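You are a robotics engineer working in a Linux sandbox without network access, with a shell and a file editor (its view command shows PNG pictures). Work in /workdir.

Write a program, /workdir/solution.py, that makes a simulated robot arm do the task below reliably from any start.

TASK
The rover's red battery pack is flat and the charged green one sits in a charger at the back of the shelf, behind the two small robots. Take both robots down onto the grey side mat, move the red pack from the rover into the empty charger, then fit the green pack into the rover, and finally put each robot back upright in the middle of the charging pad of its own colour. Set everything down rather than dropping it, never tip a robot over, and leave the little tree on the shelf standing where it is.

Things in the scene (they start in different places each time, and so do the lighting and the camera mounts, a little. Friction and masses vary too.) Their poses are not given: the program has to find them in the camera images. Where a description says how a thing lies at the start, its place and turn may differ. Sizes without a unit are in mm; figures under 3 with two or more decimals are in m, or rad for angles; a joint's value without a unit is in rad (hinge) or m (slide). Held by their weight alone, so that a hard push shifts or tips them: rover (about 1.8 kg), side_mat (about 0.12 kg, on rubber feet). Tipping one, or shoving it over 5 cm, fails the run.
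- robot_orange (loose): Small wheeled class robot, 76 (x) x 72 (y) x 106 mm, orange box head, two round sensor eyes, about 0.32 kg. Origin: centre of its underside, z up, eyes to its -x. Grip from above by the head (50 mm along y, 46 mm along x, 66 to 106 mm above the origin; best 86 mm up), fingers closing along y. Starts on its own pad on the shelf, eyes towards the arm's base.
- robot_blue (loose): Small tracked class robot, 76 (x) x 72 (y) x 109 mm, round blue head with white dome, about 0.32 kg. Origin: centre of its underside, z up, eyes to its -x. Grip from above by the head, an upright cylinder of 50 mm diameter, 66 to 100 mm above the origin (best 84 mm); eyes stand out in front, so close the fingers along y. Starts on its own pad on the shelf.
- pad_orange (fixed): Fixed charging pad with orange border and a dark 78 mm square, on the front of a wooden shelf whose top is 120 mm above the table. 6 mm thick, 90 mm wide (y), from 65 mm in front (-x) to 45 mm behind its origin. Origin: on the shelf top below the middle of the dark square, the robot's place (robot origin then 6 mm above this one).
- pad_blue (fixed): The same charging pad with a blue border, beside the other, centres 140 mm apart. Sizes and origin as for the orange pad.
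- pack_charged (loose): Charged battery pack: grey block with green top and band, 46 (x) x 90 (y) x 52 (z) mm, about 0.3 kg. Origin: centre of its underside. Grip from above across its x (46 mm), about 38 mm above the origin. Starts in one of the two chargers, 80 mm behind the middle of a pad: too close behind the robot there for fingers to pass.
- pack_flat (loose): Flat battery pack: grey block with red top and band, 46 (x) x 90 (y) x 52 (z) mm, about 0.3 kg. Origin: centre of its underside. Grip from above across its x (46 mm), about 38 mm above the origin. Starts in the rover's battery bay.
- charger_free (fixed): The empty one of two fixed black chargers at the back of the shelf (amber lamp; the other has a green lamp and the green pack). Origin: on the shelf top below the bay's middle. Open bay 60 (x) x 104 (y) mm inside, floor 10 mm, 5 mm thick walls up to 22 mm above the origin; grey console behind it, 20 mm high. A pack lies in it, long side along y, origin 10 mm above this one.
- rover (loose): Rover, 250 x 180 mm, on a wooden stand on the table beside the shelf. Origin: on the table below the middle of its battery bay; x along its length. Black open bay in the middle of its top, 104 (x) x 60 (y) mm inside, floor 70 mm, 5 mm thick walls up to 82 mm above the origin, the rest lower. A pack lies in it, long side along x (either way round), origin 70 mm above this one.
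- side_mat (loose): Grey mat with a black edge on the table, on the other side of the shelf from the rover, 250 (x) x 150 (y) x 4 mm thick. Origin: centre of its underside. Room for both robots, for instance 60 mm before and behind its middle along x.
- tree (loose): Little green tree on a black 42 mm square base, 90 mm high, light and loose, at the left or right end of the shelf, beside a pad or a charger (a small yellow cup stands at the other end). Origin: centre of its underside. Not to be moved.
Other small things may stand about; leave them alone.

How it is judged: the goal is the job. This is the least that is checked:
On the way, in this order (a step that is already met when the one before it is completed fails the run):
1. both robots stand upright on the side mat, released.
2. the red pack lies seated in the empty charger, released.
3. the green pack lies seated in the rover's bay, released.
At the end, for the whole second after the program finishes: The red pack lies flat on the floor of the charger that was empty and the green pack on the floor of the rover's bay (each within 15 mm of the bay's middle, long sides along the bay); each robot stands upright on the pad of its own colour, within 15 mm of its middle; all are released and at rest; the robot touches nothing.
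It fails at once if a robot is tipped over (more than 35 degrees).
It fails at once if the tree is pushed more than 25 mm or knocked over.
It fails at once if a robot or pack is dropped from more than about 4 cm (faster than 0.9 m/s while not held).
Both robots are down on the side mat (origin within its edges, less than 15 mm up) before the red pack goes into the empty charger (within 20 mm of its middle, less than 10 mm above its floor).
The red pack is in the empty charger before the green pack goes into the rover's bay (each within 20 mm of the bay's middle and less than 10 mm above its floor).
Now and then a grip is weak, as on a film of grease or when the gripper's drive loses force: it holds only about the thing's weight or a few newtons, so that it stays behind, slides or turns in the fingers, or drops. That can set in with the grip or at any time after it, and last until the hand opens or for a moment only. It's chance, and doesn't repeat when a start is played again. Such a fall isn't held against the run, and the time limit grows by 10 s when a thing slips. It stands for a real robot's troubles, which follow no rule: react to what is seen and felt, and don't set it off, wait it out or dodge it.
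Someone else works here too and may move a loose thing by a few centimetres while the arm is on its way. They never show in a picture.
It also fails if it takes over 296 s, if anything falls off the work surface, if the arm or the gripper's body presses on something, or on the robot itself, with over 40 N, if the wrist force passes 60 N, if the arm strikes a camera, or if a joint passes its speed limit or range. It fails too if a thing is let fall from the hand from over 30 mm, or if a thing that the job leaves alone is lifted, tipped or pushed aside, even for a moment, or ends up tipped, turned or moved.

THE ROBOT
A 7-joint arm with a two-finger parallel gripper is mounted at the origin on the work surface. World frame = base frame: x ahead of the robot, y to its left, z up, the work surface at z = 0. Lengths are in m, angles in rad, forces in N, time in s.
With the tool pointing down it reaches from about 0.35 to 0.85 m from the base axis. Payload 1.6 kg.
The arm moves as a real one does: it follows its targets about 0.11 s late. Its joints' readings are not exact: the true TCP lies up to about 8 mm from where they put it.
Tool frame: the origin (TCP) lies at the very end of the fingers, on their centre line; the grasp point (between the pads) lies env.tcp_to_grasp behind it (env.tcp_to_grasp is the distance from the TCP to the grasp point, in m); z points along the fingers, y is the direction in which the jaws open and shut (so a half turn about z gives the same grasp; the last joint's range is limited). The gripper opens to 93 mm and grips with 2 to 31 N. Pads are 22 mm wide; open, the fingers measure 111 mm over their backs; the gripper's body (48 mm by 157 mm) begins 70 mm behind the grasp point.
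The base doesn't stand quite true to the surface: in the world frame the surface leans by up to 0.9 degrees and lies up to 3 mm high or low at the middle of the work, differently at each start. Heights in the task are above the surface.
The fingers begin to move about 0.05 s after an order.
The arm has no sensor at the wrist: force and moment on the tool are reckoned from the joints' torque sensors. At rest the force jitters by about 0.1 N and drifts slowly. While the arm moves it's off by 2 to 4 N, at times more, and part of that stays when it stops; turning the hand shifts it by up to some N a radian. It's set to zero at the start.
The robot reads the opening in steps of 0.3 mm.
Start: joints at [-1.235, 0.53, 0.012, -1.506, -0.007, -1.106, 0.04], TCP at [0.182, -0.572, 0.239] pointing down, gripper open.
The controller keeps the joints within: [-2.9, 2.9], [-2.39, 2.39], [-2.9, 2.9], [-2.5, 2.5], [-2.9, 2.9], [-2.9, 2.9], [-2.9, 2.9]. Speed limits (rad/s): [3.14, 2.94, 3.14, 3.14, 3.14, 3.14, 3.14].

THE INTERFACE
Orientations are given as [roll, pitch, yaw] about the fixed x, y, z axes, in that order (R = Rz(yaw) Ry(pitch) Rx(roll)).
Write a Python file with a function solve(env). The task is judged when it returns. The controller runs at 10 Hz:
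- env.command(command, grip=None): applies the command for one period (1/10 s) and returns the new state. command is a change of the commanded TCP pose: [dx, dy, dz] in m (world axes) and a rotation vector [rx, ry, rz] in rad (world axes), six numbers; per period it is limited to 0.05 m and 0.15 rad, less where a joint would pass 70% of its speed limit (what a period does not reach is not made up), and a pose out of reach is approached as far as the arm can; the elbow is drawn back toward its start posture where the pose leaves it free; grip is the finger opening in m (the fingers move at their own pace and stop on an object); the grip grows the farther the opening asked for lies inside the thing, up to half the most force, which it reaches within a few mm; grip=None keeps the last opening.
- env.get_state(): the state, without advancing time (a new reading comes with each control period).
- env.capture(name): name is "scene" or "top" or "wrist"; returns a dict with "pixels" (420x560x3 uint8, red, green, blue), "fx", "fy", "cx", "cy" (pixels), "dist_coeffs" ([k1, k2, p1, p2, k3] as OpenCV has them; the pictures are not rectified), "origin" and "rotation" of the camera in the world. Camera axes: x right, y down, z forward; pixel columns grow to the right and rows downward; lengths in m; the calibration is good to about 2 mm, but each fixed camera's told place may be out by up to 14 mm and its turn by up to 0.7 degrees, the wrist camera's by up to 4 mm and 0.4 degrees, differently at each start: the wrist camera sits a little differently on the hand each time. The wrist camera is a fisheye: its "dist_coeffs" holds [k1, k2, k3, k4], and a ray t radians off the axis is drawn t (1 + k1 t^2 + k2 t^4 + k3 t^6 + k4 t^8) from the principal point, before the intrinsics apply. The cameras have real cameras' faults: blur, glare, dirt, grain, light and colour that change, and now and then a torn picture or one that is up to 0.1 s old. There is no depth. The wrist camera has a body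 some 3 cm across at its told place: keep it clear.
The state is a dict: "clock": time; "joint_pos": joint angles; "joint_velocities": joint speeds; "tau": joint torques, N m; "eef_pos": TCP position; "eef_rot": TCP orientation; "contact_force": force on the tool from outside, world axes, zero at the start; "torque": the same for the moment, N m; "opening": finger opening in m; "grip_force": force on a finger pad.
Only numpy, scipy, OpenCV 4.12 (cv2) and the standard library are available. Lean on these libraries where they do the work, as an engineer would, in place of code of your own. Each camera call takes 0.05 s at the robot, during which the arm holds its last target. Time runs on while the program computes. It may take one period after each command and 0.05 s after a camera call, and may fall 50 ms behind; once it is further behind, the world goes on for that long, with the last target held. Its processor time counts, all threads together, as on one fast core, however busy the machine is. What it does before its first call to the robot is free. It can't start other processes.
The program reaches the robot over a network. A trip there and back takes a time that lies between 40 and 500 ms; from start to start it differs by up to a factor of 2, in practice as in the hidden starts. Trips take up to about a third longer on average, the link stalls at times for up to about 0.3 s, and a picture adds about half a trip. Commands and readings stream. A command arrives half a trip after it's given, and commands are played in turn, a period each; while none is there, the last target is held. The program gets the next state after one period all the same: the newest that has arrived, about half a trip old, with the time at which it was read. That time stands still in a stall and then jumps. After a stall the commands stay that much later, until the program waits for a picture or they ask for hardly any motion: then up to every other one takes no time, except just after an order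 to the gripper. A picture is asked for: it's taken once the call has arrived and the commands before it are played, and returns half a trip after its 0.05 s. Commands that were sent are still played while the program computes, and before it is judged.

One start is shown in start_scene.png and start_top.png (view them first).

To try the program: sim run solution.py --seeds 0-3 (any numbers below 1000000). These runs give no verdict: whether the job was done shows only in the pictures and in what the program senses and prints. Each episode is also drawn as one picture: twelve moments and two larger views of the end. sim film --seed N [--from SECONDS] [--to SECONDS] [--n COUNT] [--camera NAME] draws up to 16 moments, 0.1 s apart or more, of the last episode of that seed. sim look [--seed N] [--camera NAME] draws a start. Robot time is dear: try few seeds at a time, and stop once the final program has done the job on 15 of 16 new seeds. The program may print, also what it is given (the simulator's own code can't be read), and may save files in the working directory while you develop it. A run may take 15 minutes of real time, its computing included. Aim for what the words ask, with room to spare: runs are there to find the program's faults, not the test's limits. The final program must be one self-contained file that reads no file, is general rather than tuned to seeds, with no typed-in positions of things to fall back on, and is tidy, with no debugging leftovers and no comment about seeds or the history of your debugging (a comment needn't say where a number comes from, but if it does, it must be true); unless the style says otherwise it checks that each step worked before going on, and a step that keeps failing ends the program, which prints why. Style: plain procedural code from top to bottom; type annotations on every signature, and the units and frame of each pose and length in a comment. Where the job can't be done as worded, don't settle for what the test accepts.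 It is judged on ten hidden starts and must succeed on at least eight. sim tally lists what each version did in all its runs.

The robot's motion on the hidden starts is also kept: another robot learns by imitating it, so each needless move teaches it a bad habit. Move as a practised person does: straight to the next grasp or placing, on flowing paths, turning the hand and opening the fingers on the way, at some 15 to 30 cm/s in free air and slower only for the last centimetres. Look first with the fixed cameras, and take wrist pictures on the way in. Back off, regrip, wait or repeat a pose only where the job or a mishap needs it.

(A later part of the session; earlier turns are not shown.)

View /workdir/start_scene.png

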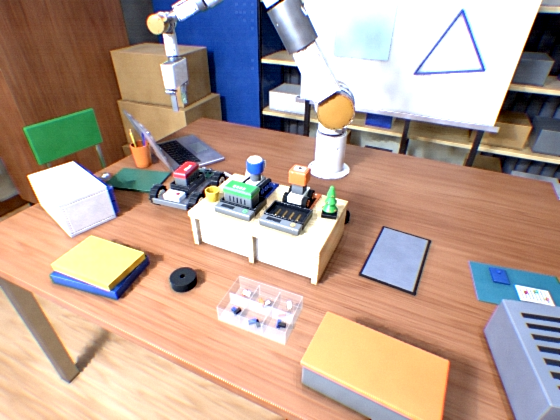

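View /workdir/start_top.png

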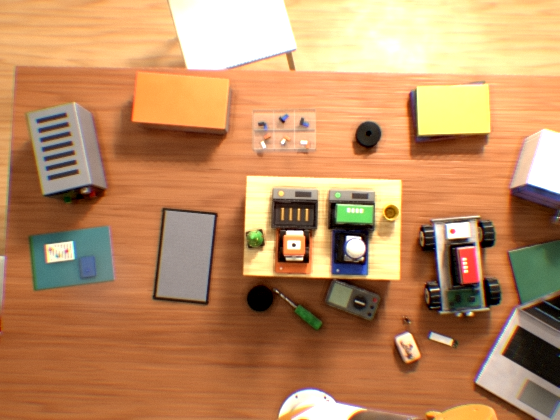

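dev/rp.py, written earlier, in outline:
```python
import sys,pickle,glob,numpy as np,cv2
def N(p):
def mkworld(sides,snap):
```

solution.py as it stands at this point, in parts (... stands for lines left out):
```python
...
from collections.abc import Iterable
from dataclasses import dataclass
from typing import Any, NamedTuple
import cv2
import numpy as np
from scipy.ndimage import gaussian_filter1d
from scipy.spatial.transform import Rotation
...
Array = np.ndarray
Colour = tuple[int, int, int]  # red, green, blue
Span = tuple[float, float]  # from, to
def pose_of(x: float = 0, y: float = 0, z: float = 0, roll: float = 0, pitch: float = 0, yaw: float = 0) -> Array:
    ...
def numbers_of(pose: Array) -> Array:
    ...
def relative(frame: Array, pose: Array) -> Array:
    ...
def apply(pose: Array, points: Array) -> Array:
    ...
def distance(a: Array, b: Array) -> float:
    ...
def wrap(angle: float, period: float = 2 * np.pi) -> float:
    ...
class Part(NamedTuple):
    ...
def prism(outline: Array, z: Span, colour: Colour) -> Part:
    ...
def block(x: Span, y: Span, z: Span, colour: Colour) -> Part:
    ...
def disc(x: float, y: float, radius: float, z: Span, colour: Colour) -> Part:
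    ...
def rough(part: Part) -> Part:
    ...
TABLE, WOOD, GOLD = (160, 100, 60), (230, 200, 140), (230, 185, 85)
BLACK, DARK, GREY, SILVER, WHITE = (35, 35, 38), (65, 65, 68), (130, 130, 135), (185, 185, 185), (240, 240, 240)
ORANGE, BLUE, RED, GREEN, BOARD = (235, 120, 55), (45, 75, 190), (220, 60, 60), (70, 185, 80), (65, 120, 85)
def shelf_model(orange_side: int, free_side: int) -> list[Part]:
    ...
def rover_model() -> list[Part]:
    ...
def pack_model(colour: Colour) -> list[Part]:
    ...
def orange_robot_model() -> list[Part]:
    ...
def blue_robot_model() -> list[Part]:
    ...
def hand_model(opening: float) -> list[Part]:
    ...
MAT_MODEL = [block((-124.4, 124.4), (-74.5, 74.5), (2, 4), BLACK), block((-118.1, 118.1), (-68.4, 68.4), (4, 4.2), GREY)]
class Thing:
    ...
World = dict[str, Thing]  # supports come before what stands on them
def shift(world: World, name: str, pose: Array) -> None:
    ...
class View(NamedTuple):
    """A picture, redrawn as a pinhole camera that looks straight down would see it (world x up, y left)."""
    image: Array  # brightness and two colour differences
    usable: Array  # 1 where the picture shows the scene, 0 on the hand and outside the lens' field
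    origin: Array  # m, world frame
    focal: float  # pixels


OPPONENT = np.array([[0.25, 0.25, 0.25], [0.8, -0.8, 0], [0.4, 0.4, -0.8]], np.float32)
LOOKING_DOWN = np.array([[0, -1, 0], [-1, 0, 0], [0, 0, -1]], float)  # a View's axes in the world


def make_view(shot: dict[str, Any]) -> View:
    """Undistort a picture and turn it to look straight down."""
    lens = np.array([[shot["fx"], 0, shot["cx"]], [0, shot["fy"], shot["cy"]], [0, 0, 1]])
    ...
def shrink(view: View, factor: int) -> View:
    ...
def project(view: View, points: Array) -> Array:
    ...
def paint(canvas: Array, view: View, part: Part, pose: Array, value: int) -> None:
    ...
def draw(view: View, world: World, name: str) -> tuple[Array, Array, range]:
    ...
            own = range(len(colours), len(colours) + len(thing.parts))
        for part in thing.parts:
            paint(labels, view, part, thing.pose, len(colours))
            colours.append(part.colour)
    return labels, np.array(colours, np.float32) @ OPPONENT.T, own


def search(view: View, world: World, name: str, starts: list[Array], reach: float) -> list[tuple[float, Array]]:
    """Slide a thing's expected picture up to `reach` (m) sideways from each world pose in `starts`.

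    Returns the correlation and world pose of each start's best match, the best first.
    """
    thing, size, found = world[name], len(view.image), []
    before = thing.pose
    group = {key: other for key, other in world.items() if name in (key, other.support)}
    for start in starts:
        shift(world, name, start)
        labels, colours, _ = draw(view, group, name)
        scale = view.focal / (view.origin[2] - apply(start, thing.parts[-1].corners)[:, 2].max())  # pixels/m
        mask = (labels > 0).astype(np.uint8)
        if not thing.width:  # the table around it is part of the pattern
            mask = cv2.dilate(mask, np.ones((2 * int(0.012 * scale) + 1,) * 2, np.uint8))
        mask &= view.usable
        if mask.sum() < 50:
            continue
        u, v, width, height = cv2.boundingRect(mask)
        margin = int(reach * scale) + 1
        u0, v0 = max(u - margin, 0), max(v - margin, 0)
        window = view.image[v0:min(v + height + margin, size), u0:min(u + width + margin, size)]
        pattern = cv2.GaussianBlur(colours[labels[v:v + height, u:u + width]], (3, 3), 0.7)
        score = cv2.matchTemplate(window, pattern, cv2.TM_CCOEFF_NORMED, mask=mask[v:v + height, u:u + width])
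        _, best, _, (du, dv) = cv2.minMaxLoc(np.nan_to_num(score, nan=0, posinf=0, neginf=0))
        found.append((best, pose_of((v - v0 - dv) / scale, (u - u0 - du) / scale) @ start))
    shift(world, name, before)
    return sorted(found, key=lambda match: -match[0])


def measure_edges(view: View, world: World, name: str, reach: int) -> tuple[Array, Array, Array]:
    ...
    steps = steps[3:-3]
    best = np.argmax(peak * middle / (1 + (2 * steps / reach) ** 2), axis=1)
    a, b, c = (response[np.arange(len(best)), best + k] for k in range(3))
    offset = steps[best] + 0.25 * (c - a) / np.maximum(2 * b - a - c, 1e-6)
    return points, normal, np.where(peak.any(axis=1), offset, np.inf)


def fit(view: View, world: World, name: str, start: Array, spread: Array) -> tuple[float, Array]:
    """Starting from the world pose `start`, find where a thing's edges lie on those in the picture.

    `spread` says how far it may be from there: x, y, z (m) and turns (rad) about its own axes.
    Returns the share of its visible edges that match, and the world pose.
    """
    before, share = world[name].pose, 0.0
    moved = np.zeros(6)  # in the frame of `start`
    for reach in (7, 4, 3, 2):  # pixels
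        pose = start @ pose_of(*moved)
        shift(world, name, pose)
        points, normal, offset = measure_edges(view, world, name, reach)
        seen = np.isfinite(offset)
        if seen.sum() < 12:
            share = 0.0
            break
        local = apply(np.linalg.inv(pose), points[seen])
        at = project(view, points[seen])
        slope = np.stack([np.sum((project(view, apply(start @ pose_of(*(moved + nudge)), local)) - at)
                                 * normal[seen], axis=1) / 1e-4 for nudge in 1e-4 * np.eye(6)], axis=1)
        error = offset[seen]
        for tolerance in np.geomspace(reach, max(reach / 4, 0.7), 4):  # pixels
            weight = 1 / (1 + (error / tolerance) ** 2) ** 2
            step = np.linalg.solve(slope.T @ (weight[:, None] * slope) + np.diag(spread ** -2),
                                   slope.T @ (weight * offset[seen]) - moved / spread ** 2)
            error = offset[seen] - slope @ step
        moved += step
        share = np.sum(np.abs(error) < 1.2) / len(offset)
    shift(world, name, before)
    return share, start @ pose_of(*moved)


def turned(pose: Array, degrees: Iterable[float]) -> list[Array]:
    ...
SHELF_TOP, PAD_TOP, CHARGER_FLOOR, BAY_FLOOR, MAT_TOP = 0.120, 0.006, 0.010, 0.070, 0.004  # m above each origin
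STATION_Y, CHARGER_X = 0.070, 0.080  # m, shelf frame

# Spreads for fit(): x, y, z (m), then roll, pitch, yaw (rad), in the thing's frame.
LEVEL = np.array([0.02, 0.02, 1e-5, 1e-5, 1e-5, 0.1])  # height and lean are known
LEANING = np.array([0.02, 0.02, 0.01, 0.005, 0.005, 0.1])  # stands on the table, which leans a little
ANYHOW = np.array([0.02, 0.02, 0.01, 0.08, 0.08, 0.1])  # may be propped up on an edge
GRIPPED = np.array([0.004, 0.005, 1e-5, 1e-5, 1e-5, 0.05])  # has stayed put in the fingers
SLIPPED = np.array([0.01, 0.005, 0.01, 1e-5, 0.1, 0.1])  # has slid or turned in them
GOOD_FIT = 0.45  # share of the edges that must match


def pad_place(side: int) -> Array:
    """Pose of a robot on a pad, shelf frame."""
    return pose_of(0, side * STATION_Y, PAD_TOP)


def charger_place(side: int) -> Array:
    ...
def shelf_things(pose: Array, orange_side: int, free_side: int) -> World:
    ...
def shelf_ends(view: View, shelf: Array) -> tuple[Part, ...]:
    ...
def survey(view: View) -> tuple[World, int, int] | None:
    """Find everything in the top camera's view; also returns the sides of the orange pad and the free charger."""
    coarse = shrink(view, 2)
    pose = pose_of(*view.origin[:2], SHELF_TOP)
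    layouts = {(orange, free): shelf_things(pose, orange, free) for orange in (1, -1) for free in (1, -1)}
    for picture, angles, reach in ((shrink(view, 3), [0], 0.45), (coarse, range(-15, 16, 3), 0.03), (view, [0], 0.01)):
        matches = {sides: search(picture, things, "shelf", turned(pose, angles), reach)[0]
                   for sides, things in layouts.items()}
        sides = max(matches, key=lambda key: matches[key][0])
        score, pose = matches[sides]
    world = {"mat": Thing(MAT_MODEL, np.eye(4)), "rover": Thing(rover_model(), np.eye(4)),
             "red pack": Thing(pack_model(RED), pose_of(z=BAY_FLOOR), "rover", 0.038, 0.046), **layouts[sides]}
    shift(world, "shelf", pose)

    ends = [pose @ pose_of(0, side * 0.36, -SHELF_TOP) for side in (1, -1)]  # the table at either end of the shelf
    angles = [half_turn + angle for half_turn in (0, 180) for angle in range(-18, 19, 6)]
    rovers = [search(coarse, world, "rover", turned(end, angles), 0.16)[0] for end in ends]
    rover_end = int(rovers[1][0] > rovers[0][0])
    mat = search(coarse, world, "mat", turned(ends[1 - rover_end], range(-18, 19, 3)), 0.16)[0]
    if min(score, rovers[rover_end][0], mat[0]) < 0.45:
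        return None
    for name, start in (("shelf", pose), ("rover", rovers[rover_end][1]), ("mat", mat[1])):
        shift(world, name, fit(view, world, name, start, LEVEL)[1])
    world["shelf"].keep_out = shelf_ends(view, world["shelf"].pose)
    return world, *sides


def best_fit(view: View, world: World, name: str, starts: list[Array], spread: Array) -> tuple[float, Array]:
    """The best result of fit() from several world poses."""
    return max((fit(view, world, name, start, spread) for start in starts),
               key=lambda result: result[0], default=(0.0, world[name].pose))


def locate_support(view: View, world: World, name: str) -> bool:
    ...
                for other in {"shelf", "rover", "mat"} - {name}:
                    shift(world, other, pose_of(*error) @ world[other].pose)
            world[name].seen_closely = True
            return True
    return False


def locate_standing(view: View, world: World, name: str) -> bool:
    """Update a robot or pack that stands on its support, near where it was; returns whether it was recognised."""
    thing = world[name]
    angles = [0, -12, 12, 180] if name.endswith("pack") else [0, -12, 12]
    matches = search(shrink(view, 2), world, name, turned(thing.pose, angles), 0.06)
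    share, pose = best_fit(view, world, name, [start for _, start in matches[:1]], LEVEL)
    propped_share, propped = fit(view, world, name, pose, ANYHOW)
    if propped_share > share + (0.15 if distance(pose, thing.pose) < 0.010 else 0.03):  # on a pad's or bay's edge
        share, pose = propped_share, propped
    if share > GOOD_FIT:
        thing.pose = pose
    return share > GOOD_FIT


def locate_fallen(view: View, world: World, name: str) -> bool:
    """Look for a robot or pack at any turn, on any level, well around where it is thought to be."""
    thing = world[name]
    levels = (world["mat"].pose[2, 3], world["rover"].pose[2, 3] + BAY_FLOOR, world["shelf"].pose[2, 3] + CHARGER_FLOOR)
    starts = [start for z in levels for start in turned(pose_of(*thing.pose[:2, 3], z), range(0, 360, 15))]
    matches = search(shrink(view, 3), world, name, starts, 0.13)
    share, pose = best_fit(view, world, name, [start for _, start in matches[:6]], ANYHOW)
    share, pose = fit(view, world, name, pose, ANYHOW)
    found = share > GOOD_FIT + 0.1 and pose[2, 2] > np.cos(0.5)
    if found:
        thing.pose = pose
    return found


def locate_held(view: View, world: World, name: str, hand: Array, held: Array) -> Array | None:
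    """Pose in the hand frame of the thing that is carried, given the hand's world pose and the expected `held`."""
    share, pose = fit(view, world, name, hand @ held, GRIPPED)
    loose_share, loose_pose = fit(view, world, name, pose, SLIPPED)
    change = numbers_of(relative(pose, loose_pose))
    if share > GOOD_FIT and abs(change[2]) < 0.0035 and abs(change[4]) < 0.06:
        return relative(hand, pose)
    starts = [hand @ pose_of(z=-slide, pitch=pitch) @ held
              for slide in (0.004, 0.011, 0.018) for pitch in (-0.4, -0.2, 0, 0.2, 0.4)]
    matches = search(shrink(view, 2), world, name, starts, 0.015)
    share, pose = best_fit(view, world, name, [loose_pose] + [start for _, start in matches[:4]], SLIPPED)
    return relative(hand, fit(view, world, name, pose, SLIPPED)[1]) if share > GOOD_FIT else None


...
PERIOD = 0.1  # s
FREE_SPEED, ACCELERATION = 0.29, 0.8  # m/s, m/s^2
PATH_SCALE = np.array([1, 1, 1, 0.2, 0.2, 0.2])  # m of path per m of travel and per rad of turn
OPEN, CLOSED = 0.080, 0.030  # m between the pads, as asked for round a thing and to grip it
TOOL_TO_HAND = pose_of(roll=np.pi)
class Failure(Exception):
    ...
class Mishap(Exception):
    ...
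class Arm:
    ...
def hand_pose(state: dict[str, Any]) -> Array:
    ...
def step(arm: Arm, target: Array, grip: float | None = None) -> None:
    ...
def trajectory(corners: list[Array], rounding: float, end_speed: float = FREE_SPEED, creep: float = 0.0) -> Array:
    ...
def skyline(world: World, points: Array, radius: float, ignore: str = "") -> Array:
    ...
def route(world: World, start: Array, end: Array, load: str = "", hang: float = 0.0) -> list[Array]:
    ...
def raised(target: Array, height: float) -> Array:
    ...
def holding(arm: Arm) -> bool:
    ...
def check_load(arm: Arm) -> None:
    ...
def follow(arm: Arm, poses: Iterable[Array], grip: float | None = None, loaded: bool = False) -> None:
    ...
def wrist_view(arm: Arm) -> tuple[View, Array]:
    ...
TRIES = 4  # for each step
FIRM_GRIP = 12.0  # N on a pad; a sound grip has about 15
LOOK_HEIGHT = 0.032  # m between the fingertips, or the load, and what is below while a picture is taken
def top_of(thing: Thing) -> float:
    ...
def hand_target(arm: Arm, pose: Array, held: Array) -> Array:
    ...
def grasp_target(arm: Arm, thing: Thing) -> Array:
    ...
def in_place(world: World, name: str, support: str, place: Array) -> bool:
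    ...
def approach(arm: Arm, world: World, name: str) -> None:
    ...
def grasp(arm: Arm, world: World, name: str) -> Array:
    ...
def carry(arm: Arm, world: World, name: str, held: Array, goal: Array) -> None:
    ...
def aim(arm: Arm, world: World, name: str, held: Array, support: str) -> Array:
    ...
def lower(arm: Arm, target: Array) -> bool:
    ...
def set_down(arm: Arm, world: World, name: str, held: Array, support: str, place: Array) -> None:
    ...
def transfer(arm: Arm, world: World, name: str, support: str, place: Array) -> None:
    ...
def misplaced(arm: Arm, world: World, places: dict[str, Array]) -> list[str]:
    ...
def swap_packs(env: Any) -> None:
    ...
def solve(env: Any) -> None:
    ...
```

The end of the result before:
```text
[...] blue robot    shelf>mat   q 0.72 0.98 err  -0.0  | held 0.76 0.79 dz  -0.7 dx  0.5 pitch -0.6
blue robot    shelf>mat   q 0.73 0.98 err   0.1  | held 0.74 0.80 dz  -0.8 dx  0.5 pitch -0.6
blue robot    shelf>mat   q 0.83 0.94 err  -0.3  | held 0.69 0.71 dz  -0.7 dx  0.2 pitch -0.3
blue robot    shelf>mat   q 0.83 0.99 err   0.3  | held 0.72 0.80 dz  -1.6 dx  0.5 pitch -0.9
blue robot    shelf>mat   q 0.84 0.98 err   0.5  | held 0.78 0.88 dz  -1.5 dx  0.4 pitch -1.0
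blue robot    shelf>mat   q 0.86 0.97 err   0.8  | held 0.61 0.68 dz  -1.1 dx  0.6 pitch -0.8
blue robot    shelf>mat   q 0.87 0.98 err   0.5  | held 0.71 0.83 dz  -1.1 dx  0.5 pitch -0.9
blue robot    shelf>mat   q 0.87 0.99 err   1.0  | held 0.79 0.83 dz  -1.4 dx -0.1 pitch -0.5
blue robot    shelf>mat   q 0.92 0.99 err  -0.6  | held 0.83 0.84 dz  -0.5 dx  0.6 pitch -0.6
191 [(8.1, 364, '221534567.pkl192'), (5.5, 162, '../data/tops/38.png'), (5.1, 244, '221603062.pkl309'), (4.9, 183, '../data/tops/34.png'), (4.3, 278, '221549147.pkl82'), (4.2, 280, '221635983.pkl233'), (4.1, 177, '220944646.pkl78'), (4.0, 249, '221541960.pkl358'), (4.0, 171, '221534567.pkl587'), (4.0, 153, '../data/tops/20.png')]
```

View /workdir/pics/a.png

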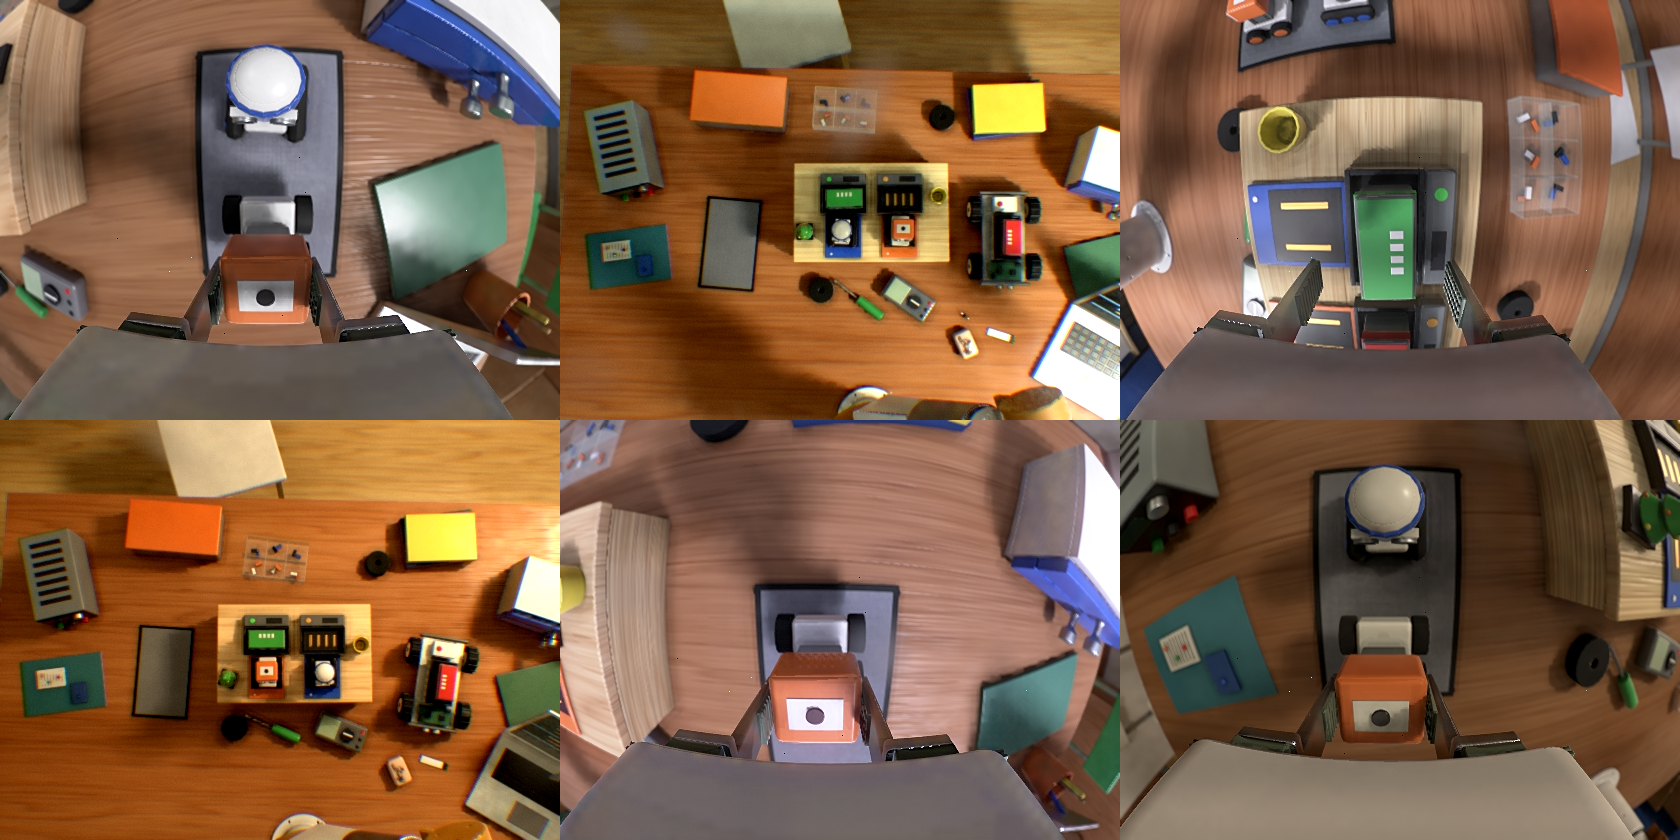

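```bash
cd /workdir/dev; cat > stress.py <<'E'
from rp import *
import copy,time
from collections import defaultdict
rng=np.random.default_rng(int(sys.argv[1]));R=defaultdict(list);T=defaultdict(list)
def err(a,b):
    n=S.numbers_of(S.relative(a,b));return np.linalg.norm(n[:2])*1000,abs(n[2])*1000,np.degrees(abs(S.wrap(n[5],np.pi))),np.degrees(np.hypot(n[3],n[4]))
def off(r): a=rng.uniform(0,7);return S.pose_of(r*np.cos(a),r*np.sin(a))
def rec(k,ok,e,d,t):
    bad=ok and (e[0]>3.5 or e[1]>4 or e[2]>6 or e[3]>6);R[k].append((ok,bad));T[k].append(t)
    if bad or not ok: print(k,d['f'][-13:],d['ci'],ok,np.round(e,1))
for d in locs(sys.argv[2:]):
    n,v=d['name'],d['view'];w=d['after'];ref=w[n].pose.copy()
    if d['ci']>=13 and d['fn']=='locate_standing' and n!=list(w)[-1]: continue
    if d['fn']=='locate_support':
        S.shift(w,n,off(.045 if n!='shelf' else .03)@ref@S.pose_of(z=rng.uniform(-.008,.008),yaw=rng.uniform(-1,1)*(.25 if n!='shelf' else .03)))
        t=time.time();ok=S.locate_support(v,w,n);rec('sup '+n,ok,err(ref,w[n].pose),d,time.time()-t)
    elif d['fn']=='locate_standing':
        w[n].pose=off(rng.uniform(.01,.04))@ref@S.pose_of(yaw=rng.uniform(-.3,.3))
        t=time.time();ok=S.locate_standing(v,w,n);rec('stand '+n,ok,err(ref,w[n].pose),d,time.time()-t)
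        w[n].pose=off(.06)@ref;w[n].support=''
        t=time.time();ok=S.locate_fallen(v,w,n);rec('fallen '+n,ok,err(ref,w[n].pose),d,time.time()-t)
        o=[k for k in w if w[k].width and S.distance(w[k].pose,ref)>.3]
        if o:
            o=o[rng.integers(len(o))];w[o]=w.pop(o);w[o].pose=ref.copy();w[o].pose[2,3]=ref[2,3];w.pop(n)
            a=S.locate_standing(v,w,o);w[o].pose=ref.copy();b=S.locate_fallen(v,w,o);R['absent'].append((True,a or b));T['absent'].append(0)
            if a or b: print('false',o,'for',n,a,b)
    else:
        hand=d['hand'];true=S.relative(hand,ref)
        h=S.pose_of(pitch=rng.uniform(-.35,.35))@S.pose_of(z=rng.uniform(0,.018))@true
        t=time.time();o=S.locate_held(v,w,n,hand,h);rec('held '+n,o is not None,err(true,o if o is not None else true),d,time.time()-t)
for k in sorted(R): print(k,len(R[k]),'missed',sum(not a for a,b in R[k]),'wrong',sum(b for a,b in R[k]),'t %.2f max %.2f'%(np.mean(T[k]),max(T[k])))
E
python3 stress.py 0
```

```text
fallen orange robot 221207924.pkl 9 False [60.  0.  0.  0.]
sup mat 221207924.pkl 11 True [19.3  0.8  0.1  0.1]
fallen blue robot 221207924.pkl 11 False [60.  0.  0.  0.]
fallen orange robot 221220965.pkl 1 False [60.   0.5  0.   0. ]
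fallen blue robot 221220965.pkl 4 False [60.  1.  0.  0.]
sup mat 221220965.pkl 5 True [20.   1.6  0.2  0.2]
sup mat 221220965.pkl 10 True [16.5  1.4  0.   0.1]
fallen blue robot 221220965.pkl 10 False [60.   0.1  0.   0. ]
fallen orange robot 221220965.pkl 14 True [5.4 0.8 0.1 2.8]
fallen orange robot 221224874.pkl 2 False [60.   0.8  0.   0. ]
sup mat 221224874.pkl 5 True [20.2  3.   0.2  0.1]
sup mat 221224874.pkl 10 True [23.8  2.2  0.   0. ]
fallen blue robot 221224874.pkl 10 False [60.   0.1  0.   0. ]
fallen blue robot 221522330.pkl 3 True [ 4.3  2.2 28.5  2.4]
sup mat 221522330.pkl 4 True [30.7  0.   0.   0. ]
fallen blue robot 221522330.pkl 9 False [60.   0.2  0.   0. ]
sup mat 221522330.pkl 11 True [23.3  0.1  0.   0. ]
fallen orange robot 221522330.pkl 11 False [60.   0.2  0.   0. ]
fallen orange robot 221522330.pkl 13 True [5.4 0.  0.  3. ]
fallen blue robot 221534567.pkl 1 False [60.   0.7  0.   0. ]
sup mat 221534567.pkl 2 True [70.2  1.6  0.6  0. ]
sup mat 221534567.pkl 4 True [13.   0.   0.   0.2]
sup mat 221534567.pkl 9 True [10.6  0.2  0.   0.1]
fallen blue robot 221534567.pkl 11 False [60.   0.3  0.   0. ]
fallen blue robot 221541960.pkl 1 False [60.   0.5  0.   0. ]
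stand orange robot 221541960.pkl 4 True [3.5 1.4 1.  6.3]
sup mat 221541960.pkl 10 True [20.   0.2  0.   0. ]
fallen orange robot 221541960.pkl 10 False [60.   0.1  0.   0. ]
fallen blue robot 221541960.pkl 12 False [60.   0.2  0.   0. ]
fallen blue robot 221541960.pkl 14 False [60.   0.4  0.   0. ]
sup mat 221549147.pkl 5 True [24.3  0.   0.   0.1]
sup rover 221549147.pkl 6 True [1.  4.2 0.3 0.5]
sup mat 221549147.pkl 10 False [45.   6.7  1.   0. ]
fallen blue robot 221549147.pkl 10 False [60.   0.5  0.   0. ]
fallen orange robot 221549147.pkl 12 False [60.   0.1  0.   0. ]
fallen blue robot 221603062.pkl 1 True [26.1  5.8 86.2 13.6]
fallen orange robot 221603062.pkl 3 False [60.   0.9  0.   0. ]
sup mat 221603062.pkl 4 True [3.4 7.5 0.1 0.1]
fallen orange robot 221603062.pkl 9 False [60.   0.3  0.   0. ]
fallen blue robot 221603062.pkl 11 True [ 2.5  1.6 88.1  1.5]
fallen blue robot 221635983.pkl 1 False [60.   0.2  0.   0. ]
absent 68 missed 0 wrong 0 t 0.00 max 0.00
fallen blue robot 25 missed 12 wrong 3 t 1.11 max 1.57
fallen green pack 9 missed 0 wrong 0 t 0.96 max 1.04
fallen orange robot 25 missed 8 wrong 2 t 1.11 max 1.61
fallen red pack 9 missed 0 wrong 0 t 1.16 max 1.31
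held blue robot 18 missed 0 wrong 0 t 0.22 max 0.25
held green pack 9 missed 0 wrong 0 t 0.23 max 0.25
held orange robot 18 missed 0 wrong 0 t 0.23 max 0.27
held red pack 9 missed 0 wrong 0 t 0.23 max 0.25
stand blue robot 25 missed 0 wrong 0 t 0.06 max 0.08
stand green pack 9 missed 0 wrong 0 t 0.08 max 0.09
stand orange robot 25 missed 0 wrong 1 t 0.06 max 0.07
stand red pack 9 missed 0 wrong 0 t 0.08 max 0.09
sup mat 36 missed 1 wrong 13 t 0.04 max 0.15
sup rover 18 missed 0 wrong 1 t 0.11 max 0.24
sup shelf 68 missed 0 wrong 0 t 0.04 max 0.04
```

```bash
cd /workdir/dev; python3 - <<'E'
exec(open('ed.py').read())
cut('def best_fit','def locate_standing','''def best_fit(view: View, world: World, name: str, matches: list[Match], spread: Array) -> Match:
    """The best result of fit() from the poses of several matches."""
    return max((fit(view, world, name, match.pose, spread) for match in matches),
               key=lambda match: match.score, default=Match(0.0, world[name].pose))


def locate_support(view: View, world: World, name: str) -> bool:
    """Update the shelf, rover or mat from a wrist view; returns whether it was recognised."""
    thing, coarse = world[name], shrink(view, 3)
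    bare = {name: Thing(thing.parts, thing.pose)}  # what stands on it may have been moved
    matches = search(coarse, bare, name, turned(thing.pose, [0] if name == "shelf" else range(-18, 19, 6)), 0.065)
    first = best_fit(view, world, name, matches[:2], LEANING)
    second = best_fit(view, world, name, search(coarse, bare, name, [first.pose], 0.065), LEANING)
    share, pose = second if second.score > first.score - 0.02 else first
    if share < (0.8 if name == "mat" else GOOD_FIT):  # the mat's long edges alone match anywhere along it
        return False
    if not any(other.seen_closely for other in world.values()):  # the top camera's error is common to all
        error = pose_of(*(pose - thing.pose)[:3, 3])
        for other in ("shelf", "rover", "mat"):
            shift(world, other, error @ world[other].pose)
    shift(world, name, pose)
    thing.seen_closely = True
    return True


''')
r('[start for _, start in matches[:1]]','matches[:1]')
cut('    starts = [start for z in levels','    found = share','''    coarse, matches = shrink(view, 3), []
    for z in levels:  # twice, as a thing looks different from where it is found
        for near in search(coarse, world, name, turned(pose_of(*thing.pose[:2, 3], z), range(0, 180, 20)), 0.13)[:1]:
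            matches += search(coarse, world, name, turned(near.pose, range(0, 360, 12)), 0.03)[:3]
    share, pose = fit(view, world, name, best_fit(view, world, name, matches, ANYHOW).pose, ANYHOW)
''')
r('[loose_pose] + [start for _, start in matches[:4]]','[loose, *matches[:4]]')
r('''    loose_share, loose_pose = fit(view, world, name, pose, SLIPPED)
    change = numbers_of(relative(pose, loose_pose))''','''    loose = fit(view, world, name, pose, SLIPPED)
    change = numbers_of(relative(pose, loose.pose))''')
r('''OPPONENT =''','''class Match(NamedTuple):
    """Where a thing may be, and how well the picture agrees (1 at best)."""
    score: float
    pose: Array  # world frame


OPPONENT =''')
r('reach: float) -> list[tuple[float, Array]]:','reach: float) -> list[Match]:')
r('found.append((best, pose_of((v - v0 - dv) / scale, (u - u0 - du) / scale) @ start))','found.append(Match(best, pose_of((v - v0 - dv) / scale, (u - u0 - du) / scale) @ start))')
r('key=lambda match: -match[0])','key=lambda match: -match.score)')
r('spread: Array) -> tuple[float, Array]:','spread: Array) -> Match:')
r('return share, start @ pose_of(*moved)','return Match(share, start @ pose_of(*moved))')
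r('SLIPPED)[1])','SLIPPED).pose)');r('LEVEL)[1])','LEVEL).pose)');r('matches[key][0]','matches[key].score')
cut('    rover_end = int','    world["shelf"].keep_out','''    rover_end = int(rovers[1].score > rovers[0].score)
    mat = search(coarse, world, "mat", turned(ends[1 - rover_end], range(-18, 19, 3)), 0.16)[0]
    for name, match in (("shelf", matches[sides]), ("rover", rovers[rover_end]), ("mat", mat)):
        if match.score < 0.45:
            return None
        shift(world, name, fit(view, world, name, match.pose, LEVEL).pose)
''')
r('score, pose = matches[sides]','pose = matches[sides].pose')
done()
E
export OMP_NUM_THREADS=1 OPENBLAS_NUM_THREADS=1; python3 stress.py 0 > ../data/s0.txt & python3 stress.py 1 > ../data/s1.txt; wait; cat ../data/s0.txt ../data/s1.txt
```

```text
fallen blue robot 221207924.pkl 11 False [60.  0.  0.  0.]
sup mat 221220965.pkl 5 False [45.   7.6  6.3  0. ]
sup mat 221220965.pkl 10 False [45.   2.   1.5  0. ]
fallen blue robot 221220965.pkl 10 False [60.   0.1  0.   0. ]
sup mat 221220965.pkl 12 False [45.   6.8  4.4  0. ]
sup mat 221224874.pkl 10 False [45.   5.4  5.   0. ]
sup mat 221224874.pkl 12 False [45.   7.8  9.1  0. ]
sup mat 221522330.pkl 4 False [45.   0.   7.3  0. ]
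stand orange robot 221541960.pkl 4 True [3.5 1.4 1.  6.3]
fallen green pack 221541960.pkl 8 False [60.   0.8  0.   0. ]
fallen orange robot 221541960.pkl 10 False [60.   0.1  0.   0. ]
fallen blue robot 221541960.pkl 14 False [60.   0.4  0.   0. ]
sup mat 221549147.pkl 5 False [45.   0.   8.7  0. ]
sup mat 221549147.pkl 10 False [45.   6.7  1.   0. ]
fallen green pack 221635983.pkl 8 False [60.   0.4  0.   0. ]
absent 68 missed 0 wrong 0 t 0.00 max 0.00
fallen blue robot 25 missed 3 wrong 0 t 1.10 max 1.61
fallen green pack 9 missed 2 wrong 0 t 0.94 max 1.02
fallen orange robot 25 missed 1 wrong 0 t 1.14 max 1.67
fallen red pack 9 missed 0 wrong 0 t 1.12 max 1.25
held blue robot 18 missed 0 wrong 0 t 0.24 max 0.27
held green pack 9 missed 0 wrong 0 t 0.23 max 0.26
held orange robot 18 missed 0 wrong 0 t 0.24 max 0.27
held red pack 9 missed 0 wrong 0 t 0.24 max 0.27
stand blue robot 25 missed 0 wrong 0 t 0.07 max 0.08
stand green pack 9 missed 0 wrong 0 t 0.09 max 0.10
stand orange robot 25 missed 0 wrong 1 t 0.07 max 0.08
stand red pack 9 missed 0 wrong 0 t 0.08 max 0.09
sup mat 36 missed 8 wrong 0 t 0.13 max 0.17
sup rover 18 missed 0 wrong 0 t 0.18 max 0.21
sup shelf 68 missed 0 wrong 0 t 0.07 max 0.09
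held red pack 221207924.pkl 6 True [ 2.2 14.   0.4  5. ]
fallen blue robot 221207924.pkl 11 False [60.  0.  0.  0.]
sup mat 221220965.pkl 3 False [45.   3.6  4.4  0. ]
sup mat 221220965.pkl 5 False [45.   6.8  6.9  0. ]
sup mat 221220965.pkl 10 False [45.   0.  12.1  0. ]
sup mat 221220965.pkl 12 False [45.   3.4  9.9  0. ]
sup mat 221224874.pkl 10 False [45.   5.7 13.   0. ]
held blue robot 221522330.pkl 4 True [5.3 2.3 0.2 4.9]
sup mat 221522330.pkl 4 False [45.   0.6 11.7  0. ]
sup mat 221522330.pkl 9 False [45.   5.5 12.7  0. ]
fallen blue robot 221534567.pkl 13 False [60.   0.9  0.   0. ]
fallen blue robot 221541960.pkl 2 False [60.   0.2  0.   0. ]
fallen orange robot 221541960.pkl 4 True [5.7 0.  0.3 3.2]
fallen orange robot 221541960.pkl 10 False [60.   0.2  0.   0. ]
fallen blue robot 221541960.pkl 14 False [60.   0.5  0.   0. ]
sup mat 221549147.pkl 10 False [45.   6.1  0.7  0. ]
held blue robot 221603062.pkl 12 True [12.   5.5  1.  11.1]
fallen green pack 221635983.pkl 8 False [60.   0.4  0.   0. ]
absent 68 missed 0 wrong 0 t 0.00 max 0.00
fallen blue robot 25 missed 4 wrong 0 t 1.11 max 1.67
fallen green pack 9 missed 1 wrong 0 t 0.89 max 0.98
fallen orange robot 25 missed 1 wrong 1 t 1.11 max 1.76
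fallen red pack 9 missed 0 wrong 0 t 1.14 max 1.25
held blue robot 18 missed 0 wrong 2 t 0.21 max 0.26
held green pack 9 missed 0 wrong 0 t 0.24 max 0.29
held orange robot 18 missed 0 wrong 0 t 0.24 max 0.28
held red pack 9 missed 0 wrong 1 t 0.20 max 0.25
stand blue robot 25 missed 0 wrong 0 t 0.07 max 0.08
stand green pack 9 missed 0 wrong 0 t 0.08 max 0.10
stand orange robot 25 missed 0 wrong 0 t 0.06 max 0.08
stand red pack 9 missed 0 wrong 0 t 0.08 max 0.10
sup mat 36 missed 8 wrong 0 t 0.13 max 0.16
sup rover 18 missed 0 wrong 0 t 0.17 max 0.19
sup shelf 68 missed 0 wrong 0 t 0.07 max 0.10
```

```bash
cd /workdir/dev; python3 - <<'E'
exec(open('ed.py').read())
cut('    bare = {name','    if not any(other.seen','''    starts = turned(thing.pose, [0] if name == "shelf" else range(-18, 19, 6))
    for pattern in (world, {name: Thing(thing.parts, thing.pose)}):  # then bare: what is on it may have been moved
        match = best_fit(view, world, name, search(coarse, pattern, name, starts, 0.065)[:2], LEANING)
        if name == "mat" and match.score < GOOD_MAT_FIT:
            slid = [Match(0.0, match.pose @ pose_of(x)) for x in np.arange(-0.09, 0.091, 0.01)]
            match = best_fit(view, world, name, slid, LEANING)
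        share, pose = fit(view, world, name, match.pose, LEANING)
        if share > (GOOD_MAT_FIT if name == "mat" else GOOD_FIT):
            break
    else:
        return False
''')
r('GOOD_FIT = 0.45  # share of the edges that must match\n','GOOD_FIT = 0.45  # share of the edges that must match\nGOOD_MAT_FIT = 0.82  # higher, as the mat\'s long edges alone match anywhere along it\n')
cut('    share, pose = fit(view, world, name, hand @ held, GRIPPED)','\n\n# -----','''    tight = fit(view, world, name, hand @ held, GRIPPED)
    loose = fit(view, world, name, tight.pose, SLIPPED)
    if loose.score < 0.75:
        starts = [hand @ pose_of(z=-slide, pitch=pitch) @ held
                  for slide in (0.004, 0.011, 0.018) for pitch in (-0.4, -0.2, 0, 0.2, 0.4)]
        matches = search(shrink(view, 2), world, name, starts, 0.015)
        loose = best_fit(view, world, name, [loose, *matches[:4]], SLIPPED)
    loose = fit(view, world, name, loose.pose, SLIPPED)
    change = numbers_of(relative(tight.pose, loose.pose))
    match = tight if np.all(np.abs(change[[0, 2, 4]]) < (0.003, 0.003, 0.05)) else loose
    return relative(hand, match.pose) if loose.score > GOOD_FIT else None
''')
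done()
E
export OMP_NUM_THREADS=1 OPENBLAS_NUM_THREADS=1; for i in 0 1 2; do python3 stress.py $i > ../data/s$i.txt & done; wait; cat ../data/s[012].txt | grep -v "^fallen.*False"
```

```text
stand orange robot 221541960.pkl 4 True [3.5 1.4 1.  6.3]
absent 68 missed 0 wrong 0 t 0.00 max 0.00
fallen blue robot 25 missed 3 wrong 0 t 1.08 max 1.64
fallen green pack 9 missed 2 wrong 0 t 0.93 max 1.03
fallen orange robot 25 missed 1 wrong 0 t 1.12 max 1.86
fallen red pack 9 missed 0 wrong 0 t 1.13 max 1.24
held blue robot 18 missed 0 wrong 0 t 0.21 max 0.28
held green pack 9 missed 0 wrong 0 t 0.17 max 0.28
held orange robot 18 missed 0 wrong 0 t 0.15 max 0.28
held red pack 9 missed 0 wrong 0 t 0.19 max 0.29
stand blue robot 25 missed 0 wrong 0 t 0.07 max 0.08
stand green pack 9 missed 0 wrong 0 t 0.08 max 0.10
stand orange robot 25 missed 0 wrong 1 t 0.06 max 0.08
stand red pack 9 missed 0 wrong 0 t 0.08 max 0.10
sup mat 36 missed 0 wrong 0 t 0.19 max 0.39
sup rover 18 missed 0 wrong 0 t 0.15 max 0.20
sup shelf 68 missed 0 wrong 0 t 0.06 max 0.08
fallen orange robot 221541960.pkl 4 True [5.7 0.  0.3 3.2]
absent 68 missed 0 wrong 0 t 0.00 max 0.00
fallen blue robot 25 missed 4 wrong 0 t 1.09 max 1.72
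fallen green pack 9 missed 1 wrong 0 t 0.88 max 0.97
fallen orange robot 25 missed 1 wrong 1 t 1.12 max 1.64
fallen red pack 9 missed 0 wrong 0 t 1.14 max 1.30
held blue robot 18 missed 0 wrong 0 t 0.18 max 0.25
held green pack 9 missed 0 wrong 0 t 0.17 max 0.29
held orange robot 18 missed 0 wrong 0 t 0.21 max 0.29
held red pack 9 missed 0 wrong 0 t 0.17 max 0.26
stand blue robot 25 missed 0 wrong 0 t 0.07 max 0.08
stand green pack 9 missed 0 wrong 0 t 0.09 max 0.09
stand orange robot 25 missed 0 wrong 0 t 0.07 max 0.08
stand red pack 9 missed 0 wrong 0 t 0.08 max 0.09
sup mat 36 missed 0 wrong 0 t 0.21 max 0.49
sup rover 18 missed 0 wrong 0 t 0.15 max 0.18
sup shelf 68 missed 0 wrong 0 t 0.06 max 0.07
fallen orange robot 221220965.pkl 14 True [5.3 0.4 0.1 2.8]
false orange robot for red pack True False
false red pack for blue robot False True
absent 68 missed 0 wrong 2 t 0.00 max 0.00
fallen blue robot 25 missed 7 wrong 0 t 1.11 max 1.63
fallen green pack 9 missed 1 wrong 0 t 0.93 max 1.04
fallen orange robot 25 missed 0 wrong 1 t 1.15 max 1.86
fallen red pack 9 missed 0 wrong 0 t 1.14 max 1.30
held blue robot 18 missed 0 wrong 0 t 0.20 max 0.26
held green pack 9 missed 0 wrong 0 t 0.20 max 0.27
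held orange robot 18 missed 0 wrong 0 t 0.19 max 0.29
held red pack 9 missed 0 wrong 0 t 0.16 max 0.25
stand blue robot 25 missed 0 wrong 0 t 0.07 max 0.08
stand green pack 9 missed 0 wrong 0 t 0.08 max 0.11
stand orange robot 25 missed 0 wrong 0 t 0.07 max 0.08
stand red pack 9 missed 0 wrong 0 t 0.08 max 0.10
sup mat 36 missed 0 wrong 0 t 0.20 max 0.76
sup rover 18 missed 0 wrong 0 t 0.15 max 0.18
sup shelf 68 missed 0 wrong 0 t 0.06 max 0.08
```

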